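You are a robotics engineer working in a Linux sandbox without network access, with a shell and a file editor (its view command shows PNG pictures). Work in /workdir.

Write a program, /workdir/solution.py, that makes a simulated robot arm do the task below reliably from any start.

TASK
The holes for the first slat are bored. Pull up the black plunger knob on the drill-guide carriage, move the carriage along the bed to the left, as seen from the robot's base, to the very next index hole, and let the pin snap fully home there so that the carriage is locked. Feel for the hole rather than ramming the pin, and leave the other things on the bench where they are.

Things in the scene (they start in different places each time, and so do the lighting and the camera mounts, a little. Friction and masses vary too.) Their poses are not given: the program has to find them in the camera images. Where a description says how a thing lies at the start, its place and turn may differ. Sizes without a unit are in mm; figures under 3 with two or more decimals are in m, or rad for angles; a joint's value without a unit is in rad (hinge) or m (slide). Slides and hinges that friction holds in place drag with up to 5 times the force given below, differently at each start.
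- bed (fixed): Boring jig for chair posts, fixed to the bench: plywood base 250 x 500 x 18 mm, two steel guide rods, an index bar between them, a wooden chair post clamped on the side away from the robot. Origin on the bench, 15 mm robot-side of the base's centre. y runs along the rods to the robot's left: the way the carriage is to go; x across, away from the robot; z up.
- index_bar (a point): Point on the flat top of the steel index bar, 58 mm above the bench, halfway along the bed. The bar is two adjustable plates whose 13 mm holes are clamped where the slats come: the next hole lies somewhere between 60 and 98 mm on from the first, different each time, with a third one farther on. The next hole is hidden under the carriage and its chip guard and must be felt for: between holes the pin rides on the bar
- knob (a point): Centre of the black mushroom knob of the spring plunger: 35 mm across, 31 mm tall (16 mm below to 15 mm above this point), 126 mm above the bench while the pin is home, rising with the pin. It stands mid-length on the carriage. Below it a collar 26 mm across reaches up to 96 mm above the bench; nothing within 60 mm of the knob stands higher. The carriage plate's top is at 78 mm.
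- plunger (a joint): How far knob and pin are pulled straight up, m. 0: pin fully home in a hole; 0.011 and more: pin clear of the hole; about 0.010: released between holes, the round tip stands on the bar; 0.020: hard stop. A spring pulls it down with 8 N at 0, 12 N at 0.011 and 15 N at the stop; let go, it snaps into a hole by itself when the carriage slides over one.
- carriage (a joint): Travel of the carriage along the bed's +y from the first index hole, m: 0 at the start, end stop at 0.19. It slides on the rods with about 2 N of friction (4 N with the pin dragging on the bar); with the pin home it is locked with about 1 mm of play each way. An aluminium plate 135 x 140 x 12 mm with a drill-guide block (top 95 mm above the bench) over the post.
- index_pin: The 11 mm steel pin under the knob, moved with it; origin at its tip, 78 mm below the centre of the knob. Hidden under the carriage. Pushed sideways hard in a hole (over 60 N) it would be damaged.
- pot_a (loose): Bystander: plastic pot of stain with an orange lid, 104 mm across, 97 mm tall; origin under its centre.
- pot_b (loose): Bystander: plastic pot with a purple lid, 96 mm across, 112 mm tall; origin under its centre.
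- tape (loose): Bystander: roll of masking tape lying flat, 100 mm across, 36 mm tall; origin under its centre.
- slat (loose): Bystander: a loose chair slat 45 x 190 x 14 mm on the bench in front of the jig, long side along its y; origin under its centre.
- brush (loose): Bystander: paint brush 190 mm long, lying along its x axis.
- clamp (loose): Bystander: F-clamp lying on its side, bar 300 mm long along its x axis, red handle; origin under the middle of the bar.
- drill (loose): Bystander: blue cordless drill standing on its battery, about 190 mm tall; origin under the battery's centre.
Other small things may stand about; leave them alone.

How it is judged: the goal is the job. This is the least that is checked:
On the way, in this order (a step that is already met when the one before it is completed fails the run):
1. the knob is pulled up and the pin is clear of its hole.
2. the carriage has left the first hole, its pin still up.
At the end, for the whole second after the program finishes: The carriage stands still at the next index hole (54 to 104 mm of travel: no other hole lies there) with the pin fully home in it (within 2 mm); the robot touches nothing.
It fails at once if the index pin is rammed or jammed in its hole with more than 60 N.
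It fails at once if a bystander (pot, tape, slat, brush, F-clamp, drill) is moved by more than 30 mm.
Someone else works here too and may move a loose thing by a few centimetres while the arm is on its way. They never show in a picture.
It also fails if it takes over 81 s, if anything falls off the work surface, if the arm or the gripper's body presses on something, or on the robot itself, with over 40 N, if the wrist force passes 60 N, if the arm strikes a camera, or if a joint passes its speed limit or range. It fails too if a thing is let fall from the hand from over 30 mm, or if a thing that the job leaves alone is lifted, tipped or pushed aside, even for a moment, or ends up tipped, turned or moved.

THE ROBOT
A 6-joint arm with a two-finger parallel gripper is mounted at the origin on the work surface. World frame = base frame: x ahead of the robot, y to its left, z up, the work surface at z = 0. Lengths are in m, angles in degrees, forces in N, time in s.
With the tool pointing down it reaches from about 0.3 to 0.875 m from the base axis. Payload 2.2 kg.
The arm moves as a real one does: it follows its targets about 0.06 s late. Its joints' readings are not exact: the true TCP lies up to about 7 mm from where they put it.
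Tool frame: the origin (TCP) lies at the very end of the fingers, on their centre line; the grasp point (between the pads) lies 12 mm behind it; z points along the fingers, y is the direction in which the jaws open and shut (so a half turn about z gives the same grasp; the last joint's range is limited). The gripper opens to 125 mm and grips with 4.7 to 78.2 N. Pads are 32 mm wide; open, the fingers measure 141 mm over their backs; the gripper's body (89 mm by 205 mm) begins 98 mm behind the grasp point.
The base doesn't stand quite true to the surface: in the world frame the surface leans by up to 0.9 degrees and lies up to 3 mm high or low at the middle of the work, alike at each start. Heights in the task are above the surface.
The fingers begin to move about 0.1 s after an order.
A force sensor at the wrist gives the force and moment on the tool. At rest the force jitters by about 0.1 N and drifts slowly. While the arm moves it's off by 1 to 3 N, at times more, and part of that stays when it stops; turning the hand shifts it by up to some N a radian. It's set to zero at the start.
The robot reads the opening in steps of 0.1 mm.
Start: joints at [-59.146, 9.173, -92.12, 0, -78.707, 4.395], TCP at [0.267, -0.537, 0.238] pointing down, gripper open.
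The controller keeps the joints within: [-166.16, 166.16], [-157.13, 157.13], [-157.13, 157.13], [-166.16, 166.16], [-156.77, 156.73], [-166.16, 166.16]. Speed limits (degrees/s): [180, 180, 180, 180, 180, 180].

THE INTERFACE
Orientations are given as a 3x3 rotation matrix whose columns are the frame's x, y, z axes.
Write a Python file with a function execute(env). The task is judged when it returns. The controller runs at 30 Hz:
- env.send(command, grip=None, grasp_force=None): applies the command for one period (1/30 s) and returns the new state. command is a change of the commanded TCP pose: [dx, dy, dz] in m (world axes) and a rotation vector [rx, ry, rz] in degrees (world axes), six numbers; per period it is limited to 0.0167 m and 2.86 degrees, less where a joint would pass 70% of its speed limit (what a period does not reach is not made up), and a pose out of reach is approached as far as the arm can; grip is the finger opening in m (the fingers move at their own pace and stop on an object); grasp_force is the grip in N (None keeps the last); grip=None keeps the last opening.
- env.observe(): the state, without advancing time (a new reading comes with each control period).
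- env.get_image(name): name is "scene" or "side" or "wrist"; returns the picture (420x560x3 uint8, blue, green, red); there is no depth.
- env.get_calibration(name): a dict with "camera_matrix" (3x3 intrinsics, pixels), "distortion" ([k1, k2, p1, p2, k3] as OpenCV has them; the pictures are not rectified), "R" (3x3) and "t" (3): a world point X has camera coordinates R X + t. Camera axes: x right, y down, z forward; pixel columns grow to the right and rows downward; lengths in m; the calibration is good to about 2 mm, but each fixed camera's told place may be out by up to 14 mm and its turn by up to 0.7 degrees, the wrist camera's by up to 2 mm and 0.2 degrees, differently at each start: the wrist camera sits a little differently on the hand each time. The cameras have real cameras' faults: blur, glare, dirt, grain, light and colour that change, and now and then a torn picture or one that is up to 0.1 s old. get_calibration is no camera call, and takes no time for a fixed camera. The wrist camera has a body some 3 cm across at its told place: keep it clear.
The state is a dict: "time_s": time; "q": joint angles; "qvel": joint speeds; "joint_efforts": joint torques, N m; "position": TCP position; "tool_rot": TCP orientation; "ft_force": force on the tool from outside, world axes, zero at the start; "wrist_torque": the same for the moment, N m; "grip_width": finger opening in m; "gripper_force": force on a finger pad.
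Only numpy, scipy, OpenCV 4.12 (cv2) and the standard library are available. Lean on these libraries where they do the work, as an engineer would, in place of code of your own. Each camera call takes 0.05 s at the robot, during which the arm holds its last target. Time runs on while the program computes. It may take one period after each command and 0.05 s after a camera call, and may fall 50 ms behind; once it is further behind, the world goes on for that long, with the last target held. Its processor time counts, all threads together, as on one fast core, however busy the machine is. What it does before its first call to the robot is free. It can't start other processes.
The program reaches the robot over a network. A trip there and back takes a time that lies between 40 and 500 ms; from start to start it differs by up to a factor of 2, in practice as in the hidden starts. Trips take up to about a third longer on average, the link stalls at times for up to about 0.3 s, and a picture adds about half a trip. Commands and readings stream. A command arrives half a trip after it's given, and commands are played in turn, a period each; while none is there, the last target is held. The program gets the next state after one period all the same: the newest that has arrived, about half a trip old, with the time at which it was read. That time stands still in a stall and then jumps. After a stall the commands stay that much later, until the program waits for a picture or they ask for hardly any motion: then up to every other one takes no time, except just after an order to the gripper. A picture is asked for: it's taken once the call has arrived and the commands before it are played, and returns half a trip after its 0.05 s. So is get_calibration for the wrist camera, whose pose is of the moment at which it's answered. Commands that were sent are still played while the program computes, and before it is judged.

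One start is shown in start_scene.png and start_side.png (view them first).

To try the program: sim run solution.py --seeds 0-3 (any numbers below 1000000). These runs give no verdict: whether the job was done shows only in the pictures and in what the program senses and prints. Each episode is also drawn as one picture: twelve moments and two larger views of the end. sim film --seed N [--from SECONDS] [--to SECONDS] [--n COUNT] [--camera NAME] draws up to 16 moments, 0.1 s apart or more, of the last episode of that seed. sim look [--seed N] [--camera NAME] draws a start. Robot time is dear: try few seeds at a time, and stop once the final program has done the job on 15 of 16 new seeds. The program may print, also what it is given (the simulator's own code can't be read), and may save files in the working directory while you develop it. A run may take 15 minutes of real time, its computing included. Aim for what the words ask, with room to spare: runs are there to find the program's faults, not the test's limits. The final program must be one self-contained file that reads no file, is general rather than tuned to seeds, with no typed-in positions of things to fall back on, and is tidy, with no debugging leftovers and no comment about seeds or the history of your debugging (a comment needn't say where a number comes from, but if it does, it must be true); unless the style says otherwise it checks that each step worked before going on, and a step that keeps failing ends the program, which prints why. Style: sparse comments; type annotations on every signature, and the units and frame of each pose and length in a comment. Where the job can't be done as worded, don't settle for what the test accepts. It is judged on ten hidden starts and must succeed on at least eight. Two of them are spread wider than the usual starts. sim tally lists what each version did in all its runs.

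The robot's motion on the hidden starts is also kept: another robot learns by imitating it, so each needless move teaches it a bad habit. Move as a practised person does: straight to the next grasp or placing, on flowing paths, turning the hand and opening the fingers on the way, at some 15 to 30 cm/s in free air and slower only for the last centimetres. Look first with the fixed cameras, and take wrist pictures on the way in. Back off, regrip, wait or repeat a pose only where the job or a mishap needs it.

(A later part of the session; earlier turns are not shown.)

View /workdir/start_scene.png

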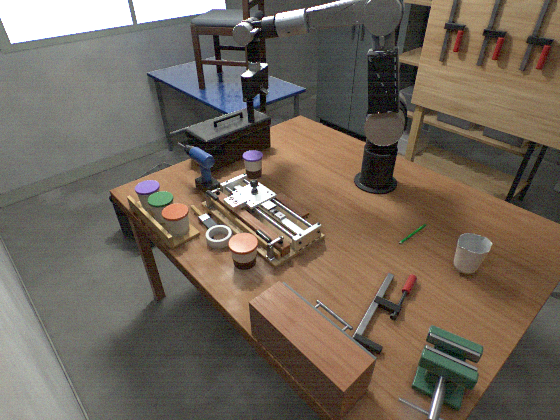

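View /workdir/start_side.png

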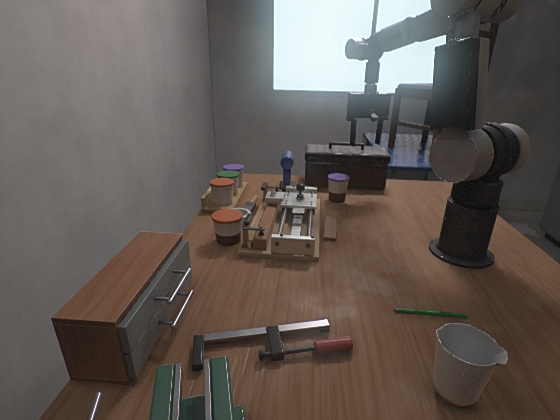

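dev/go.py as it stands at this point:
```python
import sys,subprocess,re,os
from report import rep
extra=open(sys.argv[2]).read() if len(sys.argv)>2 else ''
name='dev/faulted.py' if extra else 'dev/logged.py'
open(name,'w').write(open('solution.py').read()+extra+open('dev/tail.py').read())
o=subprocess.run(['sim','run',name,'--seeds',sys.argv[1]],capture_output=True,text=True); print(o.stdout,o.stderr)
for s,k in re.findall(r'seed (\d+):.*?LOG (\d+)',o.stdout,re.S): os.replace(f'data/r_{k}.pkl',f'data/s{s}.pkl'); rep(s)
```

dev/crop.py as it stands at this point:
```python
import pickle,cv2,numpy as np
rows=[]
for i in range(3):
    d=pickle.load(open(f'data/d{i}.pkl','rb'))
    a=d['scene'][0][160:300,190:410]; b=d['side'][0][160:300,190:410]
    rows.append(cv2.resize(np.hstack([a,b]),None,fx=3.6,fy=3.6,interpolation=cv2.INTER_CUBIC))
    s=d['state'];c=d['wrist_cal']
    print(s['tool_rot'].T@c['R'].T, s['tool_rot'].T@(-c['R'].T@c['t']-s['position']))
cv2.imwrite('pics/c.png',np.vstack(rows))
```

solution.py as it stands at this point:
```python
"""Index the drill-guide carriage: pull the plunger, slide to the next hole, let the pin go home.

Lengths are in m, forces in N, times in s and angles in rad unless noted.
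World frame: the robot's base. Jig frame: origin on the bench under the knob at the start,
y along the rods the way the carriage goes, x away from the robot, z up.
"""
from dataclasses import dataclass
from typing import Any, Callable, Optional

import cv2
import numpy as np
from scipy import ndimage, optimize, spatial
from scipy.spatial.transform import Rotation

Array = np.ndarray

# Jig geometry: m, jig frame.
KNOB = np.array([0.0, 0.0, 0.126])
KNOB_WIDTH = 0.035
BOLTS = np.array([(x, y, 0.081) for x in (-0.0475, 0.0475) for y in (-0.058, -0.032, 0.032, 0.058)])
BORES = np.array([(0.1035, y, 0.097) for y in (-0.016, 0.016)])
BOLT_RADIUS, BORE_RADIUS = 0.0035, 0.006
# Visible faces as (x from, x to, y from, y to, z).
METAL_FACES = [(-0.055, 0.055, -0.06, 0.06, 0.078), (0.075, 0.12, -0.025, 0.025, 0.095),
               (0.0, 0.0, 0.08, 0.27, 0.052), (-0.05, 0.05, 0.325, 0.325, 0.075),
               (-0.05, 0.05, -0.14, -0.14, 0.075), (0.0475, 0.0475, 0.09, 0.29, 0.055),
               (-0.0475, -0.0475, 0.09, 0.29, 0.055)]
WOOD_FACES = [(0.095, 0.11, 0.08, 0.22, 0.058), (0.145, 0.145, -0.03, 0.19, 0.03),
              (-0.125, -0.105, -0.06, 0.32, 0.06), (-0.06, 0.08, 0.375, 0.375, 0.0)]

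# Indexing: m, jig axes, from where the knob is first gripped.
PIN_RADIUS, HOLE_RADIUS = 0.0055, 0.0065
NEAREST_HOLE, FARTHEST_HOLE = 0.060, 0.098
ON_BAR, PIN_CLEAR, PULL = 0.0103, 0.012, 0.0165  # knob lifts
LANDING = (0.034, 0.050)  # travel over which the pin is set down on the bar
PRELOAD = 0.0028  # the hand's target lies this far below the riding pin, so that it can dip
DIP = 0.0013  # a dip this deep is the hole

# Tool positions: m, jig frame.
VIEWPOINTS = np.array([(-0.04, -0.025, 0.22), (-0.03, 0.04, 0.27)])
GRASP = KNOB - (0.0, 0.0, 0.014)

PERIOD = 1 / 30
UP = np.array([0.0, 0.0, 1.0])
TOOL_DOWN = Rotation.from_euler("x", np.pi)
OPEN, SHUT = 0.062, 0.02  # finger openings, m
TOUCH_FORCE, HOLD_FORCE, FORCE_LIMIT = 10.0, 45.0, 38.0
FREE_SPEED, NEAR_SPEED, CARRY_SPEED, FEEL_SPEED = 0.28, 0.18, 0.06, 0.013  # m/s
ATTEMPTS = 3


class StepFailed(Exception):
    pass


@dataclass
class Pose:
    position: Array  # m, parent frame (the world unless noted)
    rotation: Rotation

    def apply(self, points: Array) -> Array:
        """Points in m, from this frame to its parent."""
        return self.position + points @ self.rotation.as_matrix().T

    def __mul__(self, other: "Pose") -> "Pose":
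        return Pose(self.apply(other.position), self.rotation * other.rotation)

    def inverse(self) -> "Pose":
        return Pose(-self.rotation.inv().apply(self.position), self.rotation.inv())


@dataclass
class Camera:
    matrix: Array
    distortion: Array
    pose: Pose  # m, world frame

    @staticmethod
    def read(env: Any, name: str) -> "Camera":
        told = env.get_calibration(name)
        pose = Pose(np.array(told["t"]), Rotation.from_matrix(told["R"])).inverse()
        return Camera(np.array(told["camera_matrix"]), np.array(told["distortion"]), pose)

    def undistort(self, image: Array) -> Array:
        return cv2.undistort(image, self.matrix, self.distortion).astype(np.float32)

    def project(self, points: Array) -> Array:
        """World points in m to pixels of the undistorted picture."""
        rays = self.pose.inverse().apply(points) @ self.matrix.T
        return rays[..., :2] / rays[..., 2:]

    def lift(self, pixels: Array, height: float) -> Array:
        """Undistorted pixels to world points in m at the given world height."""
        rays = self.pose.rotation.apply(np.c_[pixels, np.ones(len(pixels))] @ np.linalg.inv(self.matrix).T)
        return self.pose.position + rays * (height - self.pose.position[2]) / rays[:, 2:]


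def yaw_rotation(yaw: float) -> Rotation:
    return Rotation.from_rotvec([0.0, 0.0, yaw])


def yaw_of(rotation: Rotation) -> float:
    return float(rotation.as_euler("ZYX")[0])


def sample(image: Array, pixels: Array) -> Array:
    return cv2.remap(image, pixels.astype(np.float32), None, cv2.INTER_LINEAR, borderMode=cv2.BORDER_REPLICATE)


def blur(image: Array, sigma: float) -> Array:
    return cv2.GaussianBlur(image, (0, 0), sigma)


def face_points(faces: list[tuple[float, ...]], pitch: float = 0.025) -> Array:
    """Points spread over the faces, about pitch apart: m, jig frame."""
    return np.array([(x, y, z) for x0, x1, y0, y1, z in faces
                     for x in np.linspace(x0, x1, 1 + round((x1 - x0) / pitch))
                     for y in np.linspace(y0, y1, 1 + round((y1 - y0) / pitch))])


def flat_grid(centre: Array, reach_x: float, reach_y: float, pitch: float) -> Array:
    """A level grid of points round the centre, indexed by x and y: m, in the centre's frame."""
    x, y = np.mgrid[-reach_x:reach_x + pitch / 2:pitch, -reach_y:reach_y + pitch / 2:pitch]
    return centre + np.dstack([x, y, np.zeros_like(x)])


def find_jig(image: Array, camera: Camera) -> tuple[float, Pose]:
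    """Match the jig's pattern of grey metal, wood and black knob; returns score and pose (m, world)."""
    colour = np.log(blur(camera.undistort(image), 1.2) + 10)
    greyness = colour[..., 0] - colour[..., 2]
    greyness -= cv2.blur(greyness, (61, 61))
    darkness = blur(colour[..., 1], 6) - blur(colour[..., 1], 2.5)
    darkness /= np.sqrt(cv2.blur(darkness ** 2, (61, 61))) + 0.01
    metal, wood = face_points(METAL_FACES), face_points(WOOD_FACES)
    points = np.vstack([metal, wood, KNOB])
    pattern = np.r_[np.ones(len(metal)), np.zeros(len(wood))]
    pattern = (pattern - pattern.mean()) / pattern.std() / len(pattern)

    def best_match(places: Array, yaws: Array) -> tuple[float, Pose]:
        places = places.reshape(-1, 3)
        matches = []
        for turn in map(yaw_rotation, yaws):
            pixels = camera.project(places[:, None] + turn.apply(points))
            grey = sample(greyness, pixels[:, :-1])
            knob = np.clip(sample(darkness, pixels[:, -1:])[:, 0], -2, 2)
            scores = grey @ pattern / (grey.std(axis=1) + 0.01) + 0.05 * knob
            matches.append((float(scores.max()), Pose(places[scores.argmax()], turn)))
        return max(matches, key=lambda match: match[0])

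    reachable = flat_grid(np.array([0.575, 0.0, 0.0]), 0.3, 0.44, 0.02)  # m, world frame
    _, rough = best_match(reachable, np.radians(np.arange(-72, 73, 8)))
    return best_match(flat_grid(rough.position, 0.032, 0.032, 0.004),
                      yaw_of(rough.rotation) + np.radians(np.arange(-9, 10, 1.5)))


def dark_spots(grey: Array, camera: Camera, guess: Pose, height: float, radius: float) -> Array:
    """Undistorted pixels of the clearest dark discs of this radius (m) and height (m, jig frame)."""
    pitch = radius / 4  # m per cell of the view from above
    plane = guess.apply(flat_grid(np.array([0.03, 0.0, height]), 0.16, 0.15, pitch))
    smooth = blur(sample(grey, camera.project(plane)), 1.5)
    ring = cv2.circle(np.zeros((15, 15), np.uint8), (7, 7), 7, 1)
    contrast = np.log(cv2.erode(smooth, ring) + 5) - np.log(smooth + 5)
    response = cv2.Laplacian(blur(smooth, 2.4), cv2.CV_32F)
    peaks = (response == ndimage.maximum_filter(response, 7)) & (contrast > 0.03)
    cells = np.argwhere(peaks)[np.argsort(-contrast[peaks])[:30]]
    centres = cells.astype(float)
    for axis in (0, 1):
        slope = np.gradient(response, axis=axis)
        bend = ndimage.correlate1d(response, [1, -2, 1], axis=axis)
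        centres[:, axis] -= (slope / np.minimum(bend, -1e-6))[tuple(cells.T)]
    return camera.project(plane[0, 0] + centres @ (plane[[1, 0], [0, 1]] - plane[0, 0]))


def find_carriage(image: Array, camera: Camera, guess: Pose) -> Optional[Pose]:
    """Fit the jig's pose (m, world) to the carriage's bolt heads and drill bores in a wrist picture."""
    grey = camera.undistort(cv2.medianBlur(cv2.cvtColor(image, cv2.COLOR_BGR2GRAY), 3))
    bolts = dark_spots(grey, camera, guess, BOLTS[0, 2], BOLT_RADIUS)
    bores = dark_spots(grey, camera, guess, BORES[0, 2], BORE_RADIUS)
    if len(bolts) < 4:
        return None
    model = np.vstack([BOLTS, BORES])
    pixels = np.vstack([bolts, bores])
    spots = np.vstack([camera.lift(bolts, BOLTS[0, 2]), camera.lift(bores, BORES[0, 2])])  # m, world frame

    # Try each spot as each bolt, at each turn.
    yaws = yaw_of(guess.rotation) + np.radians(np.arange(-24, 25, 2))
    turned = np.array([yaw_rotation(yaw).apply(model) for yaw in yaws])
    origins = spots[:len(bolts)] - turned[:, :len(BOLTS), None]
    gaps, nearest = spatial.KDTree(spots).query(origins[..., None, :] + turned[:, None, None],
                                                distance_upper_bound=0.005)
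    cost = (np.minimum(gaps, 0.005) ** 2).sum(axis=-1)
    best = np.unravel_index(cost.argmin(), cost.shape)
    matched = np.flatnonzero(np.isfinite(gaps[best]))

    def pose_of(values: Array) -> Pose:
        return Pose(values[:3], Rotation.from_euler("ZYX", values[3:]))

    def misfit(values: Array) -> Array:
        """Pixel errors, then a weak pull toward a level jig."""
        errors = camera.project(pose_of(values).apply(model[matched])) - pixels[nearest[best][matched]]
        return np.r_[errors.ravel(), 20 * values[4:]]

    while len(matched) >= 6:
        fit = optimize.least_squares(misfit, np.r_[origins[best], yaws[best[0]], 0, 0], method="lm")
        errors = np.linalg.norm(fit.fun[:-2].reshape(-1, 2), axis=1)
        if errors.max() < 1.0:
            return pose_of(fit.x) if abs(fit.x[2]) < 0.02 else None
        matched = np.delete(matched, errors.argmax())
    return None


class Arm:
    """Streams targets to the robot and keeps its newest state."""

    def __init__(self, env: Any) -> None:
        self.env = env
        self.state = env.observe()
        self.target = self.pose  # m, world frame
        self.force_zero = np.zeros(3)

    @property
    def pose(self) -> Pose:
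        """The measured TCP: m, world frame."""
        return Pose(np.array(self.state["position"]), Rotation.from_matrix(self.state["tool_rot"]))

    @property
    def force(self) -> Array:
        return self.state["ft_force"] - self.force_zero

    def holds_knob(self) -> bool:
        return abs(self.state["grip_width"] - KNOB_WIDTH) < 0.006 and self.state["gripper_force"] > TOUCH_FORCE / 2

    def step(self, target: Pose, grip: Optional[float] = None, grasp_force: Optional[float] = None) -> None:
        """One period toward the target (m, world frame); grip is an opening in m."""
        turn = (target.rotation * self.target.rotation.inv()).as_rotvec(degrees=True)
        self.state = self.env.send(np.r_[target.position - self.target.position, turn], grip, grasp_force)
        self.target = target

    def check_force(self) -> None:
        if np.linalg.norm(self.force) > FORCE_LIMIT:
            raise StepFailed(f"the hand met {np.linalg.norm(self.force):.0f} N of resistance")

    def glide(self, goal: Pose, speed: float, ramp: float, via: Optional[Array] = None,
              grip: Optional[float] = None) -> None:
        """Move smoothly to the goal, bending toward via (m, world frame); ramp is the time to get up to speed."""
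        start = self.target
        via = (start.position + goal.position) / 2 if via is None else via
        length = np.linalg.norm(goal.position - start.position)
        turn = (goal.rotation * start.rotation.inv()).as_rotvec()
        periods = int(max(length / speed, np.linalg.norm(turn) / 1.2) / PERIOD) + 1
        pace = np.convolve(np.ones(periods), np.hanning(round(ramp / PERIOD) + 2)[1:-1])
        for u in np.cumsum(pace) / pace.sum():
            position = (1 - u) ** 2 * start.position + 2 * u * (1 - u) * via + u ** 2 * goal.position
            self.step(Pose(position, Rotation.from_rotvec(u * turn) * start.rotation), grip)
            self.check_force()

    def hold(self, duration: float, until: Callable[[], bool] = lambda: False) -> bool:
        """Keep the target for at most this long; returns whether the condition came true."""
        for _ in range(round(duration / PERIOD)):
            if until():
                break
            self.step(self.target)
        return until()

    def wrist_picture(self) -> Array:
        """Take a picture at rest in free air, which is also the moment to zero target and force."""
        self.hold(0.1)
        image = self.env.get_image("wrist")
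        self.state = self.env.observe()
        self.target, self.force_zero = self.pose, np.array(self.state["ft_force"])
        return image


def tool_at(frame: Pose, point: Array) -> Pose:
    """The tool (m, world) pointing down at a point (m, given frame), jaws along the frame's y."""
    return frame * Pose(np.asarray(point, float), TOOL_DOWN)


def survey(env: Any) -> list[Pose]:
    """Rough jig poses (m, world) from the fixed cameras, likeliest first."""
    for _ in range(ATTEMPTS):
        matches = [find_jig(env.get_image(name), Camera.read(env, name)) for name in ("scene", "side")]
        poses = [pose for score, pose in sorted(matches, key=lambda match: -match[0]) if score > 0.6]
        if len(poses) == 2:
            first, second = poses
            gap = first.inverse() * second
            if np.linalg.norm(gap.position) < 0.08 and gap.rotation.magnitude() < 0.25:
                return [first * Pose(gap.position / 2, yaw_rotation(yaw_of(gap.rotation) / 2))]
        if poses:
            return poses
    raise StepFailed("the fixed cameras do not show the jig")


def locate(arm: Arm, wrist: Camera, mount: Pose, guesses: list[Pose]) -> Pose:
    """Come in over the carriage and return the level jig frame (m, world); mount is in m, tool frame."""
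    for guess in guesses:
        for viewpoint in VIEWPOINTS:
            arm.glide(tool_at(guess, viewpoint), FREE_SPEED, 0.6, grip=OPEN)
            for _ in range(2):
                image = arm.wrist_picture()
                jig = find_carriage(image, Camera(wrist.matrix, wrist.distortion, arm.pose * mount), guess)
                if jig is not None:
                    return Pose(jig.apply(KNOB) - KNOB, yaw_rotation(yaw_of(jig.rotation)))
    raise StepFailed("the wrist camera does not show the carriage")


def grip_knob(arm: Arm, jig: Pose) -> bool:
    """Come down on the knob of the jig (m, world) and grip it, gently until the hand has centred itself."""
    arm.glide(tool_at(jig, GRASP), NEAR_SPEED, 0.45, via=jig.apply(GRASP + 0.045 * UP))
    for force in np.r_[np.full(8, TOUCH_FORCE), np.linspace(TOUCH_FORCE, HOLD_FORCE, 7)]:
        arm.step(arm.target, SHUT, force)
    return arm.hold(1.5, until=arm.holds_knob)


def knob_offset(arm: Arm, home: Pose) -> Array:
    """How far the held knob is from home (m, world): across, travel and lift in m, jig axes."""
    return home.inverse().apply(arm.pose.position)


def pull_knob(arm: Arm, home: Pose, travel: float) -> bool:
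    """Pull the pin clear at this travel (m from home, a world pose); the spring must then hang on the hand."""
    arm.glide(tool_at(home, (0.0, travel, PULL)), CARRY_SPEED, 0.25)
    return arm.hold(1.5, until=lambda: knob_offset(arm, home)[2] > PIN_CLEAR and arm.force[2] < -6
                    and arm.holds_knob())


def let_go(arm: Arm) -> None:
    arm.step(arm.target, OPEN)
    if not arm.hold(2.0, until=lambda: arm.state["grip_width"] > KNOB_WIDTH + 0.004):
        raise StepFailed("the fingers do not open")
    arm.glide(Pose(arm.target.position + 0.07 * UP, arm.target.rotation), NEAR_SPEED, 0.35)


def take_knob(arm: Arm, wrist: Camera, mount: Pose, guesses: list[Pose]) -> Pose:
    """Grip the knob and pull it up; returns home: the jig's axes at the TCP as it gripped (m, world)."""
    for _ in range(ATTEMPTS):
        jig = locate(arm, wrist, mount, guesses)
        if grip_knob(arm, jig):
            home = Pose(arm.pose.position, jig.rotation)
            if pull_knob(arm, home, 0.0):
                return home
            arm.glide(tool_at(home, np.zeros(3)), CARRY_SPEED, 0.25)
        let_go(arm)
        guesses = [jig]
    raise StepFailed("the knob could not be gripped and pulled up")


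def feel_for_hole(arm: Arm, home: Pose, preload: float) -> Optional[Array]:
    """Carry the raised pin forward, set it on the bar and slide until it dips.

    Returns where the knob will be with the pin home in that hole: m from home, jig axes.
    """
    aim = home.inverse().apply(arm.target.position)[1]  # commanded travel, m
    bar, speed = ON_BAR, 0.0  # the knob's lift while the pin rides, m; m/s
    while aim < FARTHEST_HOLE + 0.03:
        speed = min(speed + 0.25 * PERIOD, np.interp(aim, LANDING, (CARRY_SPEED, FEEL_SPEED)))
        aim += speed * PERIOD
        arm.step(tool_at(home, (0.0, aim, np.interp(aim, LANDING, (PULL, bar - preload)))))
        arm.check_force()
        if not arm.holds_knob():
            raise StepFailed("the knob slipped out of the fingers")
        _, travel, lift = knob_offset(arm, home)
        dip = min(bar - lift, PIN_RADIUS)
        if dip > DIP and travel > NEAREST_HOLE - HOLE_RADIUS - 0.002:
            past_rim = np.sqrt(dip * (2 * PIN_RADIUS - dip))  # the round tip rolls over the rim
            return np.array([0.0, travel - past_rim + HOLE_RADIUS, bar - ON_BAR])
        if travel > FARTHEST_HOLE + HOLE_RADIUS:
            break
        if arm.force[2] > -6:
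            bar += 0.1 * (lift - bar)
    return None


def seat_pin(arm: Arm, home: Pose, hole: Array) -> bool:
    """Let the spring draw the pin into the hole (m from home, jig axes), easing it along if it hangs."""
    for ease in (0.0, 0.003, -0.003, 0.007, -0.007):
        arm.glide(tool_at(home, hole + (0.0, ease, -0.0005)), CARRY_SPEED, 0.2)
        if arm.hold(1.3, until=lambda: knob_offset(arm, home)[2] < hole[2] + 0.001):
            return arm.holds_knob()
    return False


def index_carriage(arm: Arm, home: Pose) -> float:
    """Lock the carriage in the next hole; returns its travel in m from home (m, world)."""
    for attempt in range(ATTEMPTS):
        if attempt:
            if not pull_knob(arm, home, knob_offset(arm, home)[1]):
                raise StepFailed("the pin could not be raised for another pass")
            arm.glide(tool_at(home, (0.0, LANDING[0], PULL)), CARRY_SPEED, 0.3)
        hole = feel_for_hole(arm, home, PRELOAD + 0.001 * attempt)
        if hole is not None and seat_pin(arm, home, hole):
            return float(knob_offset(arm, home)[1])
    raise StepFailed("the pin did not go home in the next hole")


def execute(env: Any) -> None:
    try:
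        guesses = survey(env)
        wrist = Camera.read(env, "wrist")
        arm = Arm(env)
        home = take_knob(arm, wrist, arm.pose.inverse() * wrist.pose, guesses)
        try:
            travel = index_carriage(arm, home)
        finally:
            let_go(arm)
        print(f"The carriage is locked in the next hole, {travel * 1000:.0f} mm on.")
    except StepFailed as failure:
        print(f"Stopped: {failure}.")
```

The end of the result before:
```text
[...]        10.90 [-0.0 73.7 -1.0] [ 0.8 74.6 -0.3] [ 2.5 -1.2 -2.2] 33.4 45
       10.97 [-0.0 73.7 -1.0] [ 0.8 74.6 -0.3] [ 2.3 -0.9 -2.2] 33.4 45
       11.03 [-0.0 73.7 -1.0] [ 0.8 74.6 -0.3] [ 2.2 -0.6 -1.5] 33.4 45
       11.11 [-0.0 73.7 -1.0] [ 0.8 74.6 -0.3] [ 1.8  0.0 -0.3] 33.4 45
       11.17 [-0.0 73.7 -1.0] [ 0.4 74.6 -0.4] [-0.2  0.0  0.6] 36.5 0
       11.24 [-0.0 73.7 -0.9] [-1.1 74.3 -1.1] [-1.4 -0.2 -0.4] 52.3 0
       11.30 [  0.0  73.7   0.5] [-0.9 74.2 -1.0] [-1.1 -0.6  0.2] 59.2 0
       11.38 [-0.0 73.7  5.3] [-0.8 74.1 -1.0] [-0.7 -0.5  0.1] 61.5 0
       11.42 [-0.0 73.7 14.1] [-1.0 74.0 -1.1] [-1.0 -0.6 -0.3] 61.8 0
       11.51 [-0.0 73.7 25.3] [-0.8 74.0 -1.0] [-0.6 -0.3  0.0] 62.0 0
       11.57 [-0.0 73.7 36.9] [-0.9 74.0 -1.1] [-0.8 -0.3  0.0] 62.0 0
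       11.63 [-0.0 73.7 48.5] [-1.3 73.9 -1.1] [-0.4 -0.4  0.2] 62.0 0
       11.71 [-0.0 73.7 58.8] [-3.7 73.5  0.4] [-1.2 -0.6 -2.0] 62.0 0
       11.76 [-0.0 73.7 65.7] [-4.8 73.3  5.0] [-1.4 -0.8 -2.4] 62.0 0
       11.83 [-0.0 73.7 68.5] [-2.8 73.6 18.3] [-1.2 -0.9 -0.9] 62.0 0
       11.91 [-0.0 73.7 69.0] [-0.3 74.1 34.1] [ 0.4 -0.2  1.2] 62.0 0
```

```bash
cd /workdir; python3 - <<'E'
s=open('solution.py').read()
def rp(a,b):
    global s
    assert s.count(a)==1,a
    s=s.replace(a,b)
rp("0.0103, 0.012, 0.0165  # knob lifts","0.0103, 0.012, 0.018  # knob lifts; the loaded arm stays a few mm short of PULL")
rp("PRELOAD = 0.0028","PRELOAD = 0.0025")
rp("              grip: Optional[float] = None) -> None:\n        \"\"\"Move","              grip: Optional[float] = None, guarded: bool = True) -> None:\n        \"\"\"Move")
rp("start.rotation), grip)\n            self.check_force()","start.rotation), grip)\n            if guarded:\n                self.check_force()")
rp("NEAR_SPEED, 0.35)","NEAR_SPEED, 0.45, guarded=False)")
rp("""        arm.glide(tool_at(home, hole + (0.0, ease, -0.0005)), CARRY_SPEED, 0.2)""","""        press = 0.003 if ease else 0.0008  # m
        arm.glide(tool_at(home, hole + (0.0, ease, -press)), CARRY_SPEED, 0.2)""")
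rp("""        home = take_knob(arm, wrist, arm.pose.inverse() * wrist.pose, guesses)
        try:
""","""        try:
            home = take_knob(arm, wrist, arm.pose.inverse() * wrist.pose, guesses)
""")
open('solution.py','w').write(s)
E
cat > dev/ends.py <<'E'
import sys,pickle; sys.path.insert(0,'.')
from solution import *
np.set_printoptions(precision=1,suppress=True)
P=lambda p:Pose(p[0],Rotation.from_matrix(p[1]))
class E:
    def __init__(s,c): s.c=c
    def get_calibration(s,n): return s.c
def draw(im,cam,p,txt):
    im=cv2.undistort(im,cam.matrix,cam.distortion)
    if p:
        for u,v in cam.project(p.apply(np.vstack([BOLTS,BORES]))): cv2.circle(im,(round(u),round(v)),1,(0,255,0),-1)
        u,v=cam.project(p.apply(KNOB)); r=.0175*380/cam.pose.inverse().apply(p.apply(KNOB))[2]
        cv2.circle(im,(round(u*8),round(v*8)),round(r*8+8),(0,0,255),1,cv2.LINE_AA,3)
    im=im[20:320,90:470].copy(); cv2.putText(im,txt,(5,20),0,.6,(0,255,255),2); return im
T=[]
for s in sys.argv[1:]:
    L=pickle.load(open(f'data/s{s}.pkl','rb'))
    _,a,r=[c for c in L['calls'] if c[0]=='find_carriage'][-1]; cam=Camera(a[1][0],a[1][1],P(a[1][2])); p=r and P(r)
    c2=Camera.read(E(L['end'][1]),''); q=find_carriage(L['end'][0],c2,p*Pose(np.array([0,.08,0]),Rotation.identity())) if p else None
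    st=L['steps']; i=[k for k,x in enumerate(st) if x[0]=='grip_knob'][0]
    print(s,'camera travel',q and (p.inverse()*q).position*1e3,'resync',(st[i][1]-st[i-1][1])*1e3,'end force',L['end'][3]['ft_force'])
    T+=[draw(a[0],cam,p,s),draw(L['end'][0],c2,q,s+' end')]
T+=[T[0]*0]*(-len(T)%4)
cv2.imwrite('pics/c.png',np.vstack([np.hstack(T[i:i+4]) for i in range(0,len(T),4)]))
E
python3 dev/go.py 16,19,21,22,25,27; python3 dev/ends.py 0 1 16 19 21 22 25 27
```

View /workdir/pics/c.png

```text
seed 16: ran (15.96 s, 0.33 s of it while the program computed)
  peaks (forces smoothed over 0.04 s; joint_speed as a share of its limit): {'wrist_N': 16.76, 'joint_speed': 0.17}
  printed:
    The carriage is locked in the next hole, 95 mm on.
    LOG 74026174
seed 19: ran (17.55 s, 0.34 s of it while the program computed)
  peaks (forces smoothed over 0.04 s; joint_speed as a share of its limit): {'wrist_N': 20.82, 'joint_speed': 0.24}
  printed:
    The carriage is locked in the next hole, 76 mm on.
    LOG 100750664
seed 21: ran (14.14 s, 0.33 s of it while the program computed)
  peaks (forces smoothed over 0.04 s; joint_speed as a share of its limit): {'wrist_N': 18.54, 'joint_speed': 0.21}
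  printed:
    The carriage is locked in the next hole, 65 mm on.
    LOG 73023335
seed 22: ran (22.82 s, 0.33 s of it while the program computed)
  peaks (forces smoothed over 0.04 s; joint_speed as a share of its limit): {'wrist_N': 19.55, 'joint_speed': 0.16}
  printed:
    The carriage is locked in the next hole, 75 mm on.
    LOG 104508074
seed 25: ran (17.66 s, 0.33 s of it while the program computed)
  peaks (forces smoothed over 0.04 s; joint_speed as a share of its limit): {'wrist_N': 18.4, 'joint_speed': 0.17}
  printed:
    The carriage is locked in the next hole, 90 mm on.
    LOG 60246320
seed 27: ran (13.79 s, 0.33 s of it while the program computed)
  peaks (forces smoothed over 0.04 s; joint_speed as a share of its limit): {'wrist_N': 18.12, 'joint_speed': 0.22}
  printed:
    The carriage is locked in the next hole, 70 mm on.
    LOG 124799000
seed 16 drawn, picture: /workdir/pics/film_13_16.png
seed 19 drawn, picture: /workdir/pics/film_13_19.png
seed 21 drawn, picture: /workdir/pics/film_13_21.png
seed 22 drawn, picture: /workdir/pics/film_13_22.png
seed 25 drawn, picture: /workdir/pics/film_13_25.png
seed 27 drawn, picture: /workdir/pics/film_13_27.png
6 run
 
== seed 16 jig [(0.75, [511.0, -172.0], -4), (0.96, [495.0, -232.0], -8)] fine [([482.9, -212.7, -2.2], -5.5)]
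  hole [array([ 0.0, 93.6, -0.3])]
  locate         n= 57 t=3.38 end [-34.5 -40.0 117.8] Fmin [-1.3 -1.7 -1.1] Fmax [ 1.2  1.0  1.6] w 62.0
  wrist_picture  n=  3 t=3.47 end [-27.5 -25.0 116.9] Fmin [ 0.8  0.3  0.4] Fmax [ 1.4  1.3  1.2] w 62.0
  grip_knob      n= 50 t=5.66 end [ 0.0  0.0  0.0] Fmin [-0.4 -1.1 -1.1] Fmax [ 1.2  1.0  2.1] w 34.1
  pull_knob      n= 24 t=6.45 end [  0.1   0.0  12.6] Fmin [  0.3  -2.3 -14.8] Fmax [ 6.6  2.1  1.3] w 33.4
  feel_for_hole  n=145 t=11.29 end [  0.7  91.7   7.4] Fmin [ -0.6  -7.5 -15.7] Fmax [ 6.1 -1.4  3.3] w 33.4
  seat_pin       n= 19 t=11.93 end [ 0.6 94.6 -0.0] Fmin [  1.4  -7.4 -12.9] Fmax [ 5.7 -0.6 -4.4] w 33.4
  let_go         n= 39 t=13.21 end [  0.5  93.3  40.1] Fmin [-0.8 -0.8 -8.4] Fmax [ 4.1  2.9  0.9] w 62.0
== seed 19 jig [(1.03, [411.0, 48.0], -4), (0.84, [439.0, 68.0], -4)] fine [([419.2, 58.8, -3.6], -4.0)]
  hole [array([ 0.0, 74.4, -0.5])]
  locate         n= 80 t=4.64 end [ -47.0 -133.5  120.9] Fmin [-1.3 -5.4 -1.2] Fmax [ 2.0  4.4  1.3] w 62.0
  wrist_picture  n=  3 t=4.74 end [ -44.4 -106.2  120.3] Fmin [-0.5 -0.2 -0.5] Fmax [-0.4 -0.1  1.9] w 62.0
  grip_knob      n= 56 t=7.41 end [ 0.0  0.0  0.0] Fmin [-1.3 -6.7 -1.1] Fmax [ 0.5  0.9  2.2] w 34.1
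  pull_knob      n= 30 t=8.42 end [  0.1   0.4  13.5] Fmin [ -0.3  -5.0 -14.5] Fmax [ 7.9 -2.7  2.3] w 33.4
  feel_for_hole  n=104 t=11.88 end [  0.6  73.1   5.9] Fmin [ -0.4 -11.7 -15.3] Fmax [ 9.7 -0.7 17.4] w 33.4
  seat_pin       n= 22 t=12.62 end [  0.6  75.6   0.4] Fmin [  5.4 -11.2 -12.9] Fmax [ 9.3 -2.1 -6.6] w 33.4
  let_go         n= 44 t=14.08 end [-1.9 73.4 13.5] Fmin [-1.5 -2.1 -2.3] Fmax [  3.7   0.5  11.9] w 62.0
== seed 21 jig [(0.95, [415.0, -148.0], 0), (0.86, [407.0, -120.0], -2)] fine [([413.5, -149.2, -2.7], -1.1)]
  hole [array([ 0.0, 63.9, -0.2])]
  locate         n= 59 t=3.44 end [-49.4 -43.2 117.3] Fmin [-2.1 -2.3 -1.1] Fmax [ 0.7  1.3  1.0] w 62.0
  wrist_picture  n=  3 t=3.53 end [-45.2 -27.0 116.8] Fmin [-0.5  1.5 -0.7] Fmax [ 0.2  1.9  0.0] w 62.0
  grip_knob      n= 52 t=5.77 end [ 0.0  0.0  0.0] Fmin [-1.9 -3.0 -1.4] Fmax [ 2.0  1.1  2.3] w 34.3
  pull_knob      n= 24 t=6.60 end [  0.1   0.3  13.3] Fmin [ -0.2  -1.7 -15.1] Fmax [ 6.0  1.5  1.2] w 33.4
  feel_for_hole  n= 81 t=9.30 end [  0.7  61.0   8.8] Fmin [ -1.2 -12.1 -16.4] Fmax [ 4.8 -1.0 -1.2] w 33.4
  seat_pin       n= 22 t=10.01 end [  0.6  65.0   0.1] Fmin [ -1.1  -8.2 -12.2] Fmax [ 3.6  1.1 -0.9] w 33.4
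  let_go         n= 40 t=11.36 end [  1.2  62.6  39.6] Fmin [-1.1 -1.2 -5.5] Fmax [ 1.1  4.8  0.7] w 62.0
== seed 22 jig [(1.03, [611.0, -92.0], 34), (0.96, [619.0, -96.0], 34)] fine [([623.4, -97.8, -4.1], 33.5)]
  hole [None, array([  0.0,  74.0,   0.3])]
  locate         n= 73 t=3.77 end [-65.2 -26.2 117.4] Fmin [-2.0 -1.3 -1.2] Fmax [ 1.4  0.8  1.1] w 62.0
  wrist_picture  n=  3 t=3.86 end [-52.2 -22.4 116.9] Fmin [ 1.1  0.0 -0.7] Fmax [ 1.4  0.7  0.1] w 62.0
  grip_knob      n= 57 t=6.22 end [ 0.0  0.0  0.0] Fmin [-3.8 -2.6 -3.1] Fmax [ 2.6  3.4  3.4] w 34.0
  pull_knob      n= 28 t=7.16 end [ 0.2 -0.1 13.4] Fmin [ -0.5  -3.8 -14.7] Fmax [ 5.0  2.2  2.1] w 33.4
  feel_for_hole  n=185 t=13.32 end [   1.2  104.7   10.7] Fmin [  0.9 -11.8 -16.2] Fmax [ 4.4 -3.0 -6.2] w 33.4
  pull_knob      n= 17 t=13.89 end [   1.2  109.6   12.0] Fmin [  1.9 -10.4 -15.1] Fmax [ 5.1 -3.8 -7.9] w 33.4
  index_carriage n= 44 t=15.36 end [  0.7  53.7  15.2] Fmin [  4.9  -1.9 -15.6] Fmax [  6.7  11.3 -14.2] w 33.4
  feel_for_hole  n= 89 t=18.32 end [  0.8  71.5   8.9] Fmin [  0.3 -11.3 -14.7] Fmax [ 4.9  9.3 -3.4] w 33.4
  seat_pin       n= 19 t=18.95 end [  0.7  75.1   0.7] Fmin [  1.6  -9.8 -12.6] Fmax [ 4.3 -0.4 -1.7] w 33.4
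  let_go         n= 39 t=20.26 end [  0.5  72.1  50.2] Fmin [-1.3 -1.7 -7.6] Fmax [ 3.9  4.4  0.9] w 62.0
== seed 25 jig [(0.87, [535.0, -216.0], 11), (0.89, [535.0, -216.0], 11)] fine [([545.0, -221.4, -2.4], 11.0)]
  hole [array([ 0.0, 88.8, -0.2])]
  locate         n= 57 t=3.81 end [-99.4 -59.3 118.0] Fmin [-3.0 -2.9 -1.3] Fmax [ 1.2  1.1  1.0] w 62.0
  wrist_picture  n=  3 t=3.91 end [-79.2 -42.6 116.9] Fmin [-0.6 -0.3 -1.3] Fmax [ 0.3  0.5 -0.3] w 62.0
  grip_knob      n= 55 t=6.48 end [ 0.0  0.0  0.0] Fmin [-2.8 -8.8 -2.1] Fmax [ 1.8  1.3  1.8] w 34.1
  pull_knob      n= 29 t=7.42 end [  0.1   0.1  12.7] Fmin [ -1.3  -8.6 -14.8] Fmax [ 3.4 -1.5  0.6] w 33.4
  feel_for_hole  n=139 t=12.06 end [  0.8  86.4   8.3] Fmin [ -2.0 -12.2 -15.5] Fmax [ 4.1 -7.0  2.7] w 33.4
  seat_pin       n= 24 t=12.86 end [  0.7  90.1   0.5] Fmin [ -1.1 -14.0 -12.4] Fmax [ 3.7 -4.2  0.3] w 33.4
  let_go         n= 43 t=14.31 end [-1.5 88.9 16.9] Fmin [-1.1 -3.0 -3.7] Fmax [ 1.2  2.9  5.2] w 62.0
== seed 27 jig [(0.95, [443.0, -124.0], -35), (0.87, [411.0, -124.0], -37)] fine [([418.1, -148.9, -4.0], -34.6)]
  hole [array([ 0.0, 68.8, -0.5])]
  locate         n= 63 t=3.33 end [-39.2 -22.0 117.8] Fmin [-1.1 -3.0 -1.1] Fmax [ 1.5  2.7  1.2] w 62.0
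  wrist_picture  n=  3 t=3.44 end [-44.0  -8.5 117.4] Fmin [-0.7  1.5 -0.4] Fmax [-0.4  1.7 -0.3] w 62.0
  grip_knob      n= 51 t=5.57 end [ 0.0  0.0  0.0] Fmin [-4.7 -1.3 -5.3] Fmax [ 3.2  1.6  6.3] w 34.3
  pull_knob      n= 24 t=6.36 end [  0.0   0.2  12.2] Fmin [ -0.4   0.9 -14.6] Fmax [ 7.0  2.9  2.4] w 33.4
  feel_for_hole  n= 93 t=9.47 end [  0.8  66.1   8.3] Fmin [ -0.7 -10.6 -15.5] Fmax [  7.8   2.3  12.8] w 33.4
  seat_pin       n= 20 t=10.12 end [  0.8  70.0   0.4] Fmin [  2.7  -7.7 -11.9] Fmax [ 7.4  1.3 -6.8] w 33.4
  let_go         n= 37 t=11.35 end [  1.0  69.1  52.0] Fmin [-1.4 -0.8 -6.0] Fmax [ 2.6  3.2  0.8] w 62.0
0 camera travel [-1.  73.4 -1.2] resync [ 1.8 -4.9  5.6] end force [-0.6 -0.1  0. ]
1 camera travel [-1.5 79.7 -0.2] resync [ 1.7 -4.8  5.6] end force [0.2 0.9 0. ]
16 camera travel [-0.3 94.2 -1.5] resync [ 1.8 -4.8  5.5] end force [ 0.3  0.3 -0.1]
19 camera travel [-0.  75.1 -0.7] resync [ 1.8 -4.9  5.7] end force [-0.2  0.1 -0.3]
21 camera travel [ 0.5 64.1  0.9] resync [ 1.2 -4.7  4.7] end force [-0.2 -0.  -0. ]
22 camera travel [-0.3 75.3 -0.8] resync [ 1.9 -4.6  5.8] end force [ 0.1 -0.2  0. ]
25 camera travel [-1.2 90.1 -1.9] resync [ 1.9 -4.8  5.6] end force [ 0.   0.1 -0.1]
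27 camera travel [ 0.4 69.8  1.3] resync [ 1.1 -4.7  4.7] end force [-0.1  0.1 -0.2]
```

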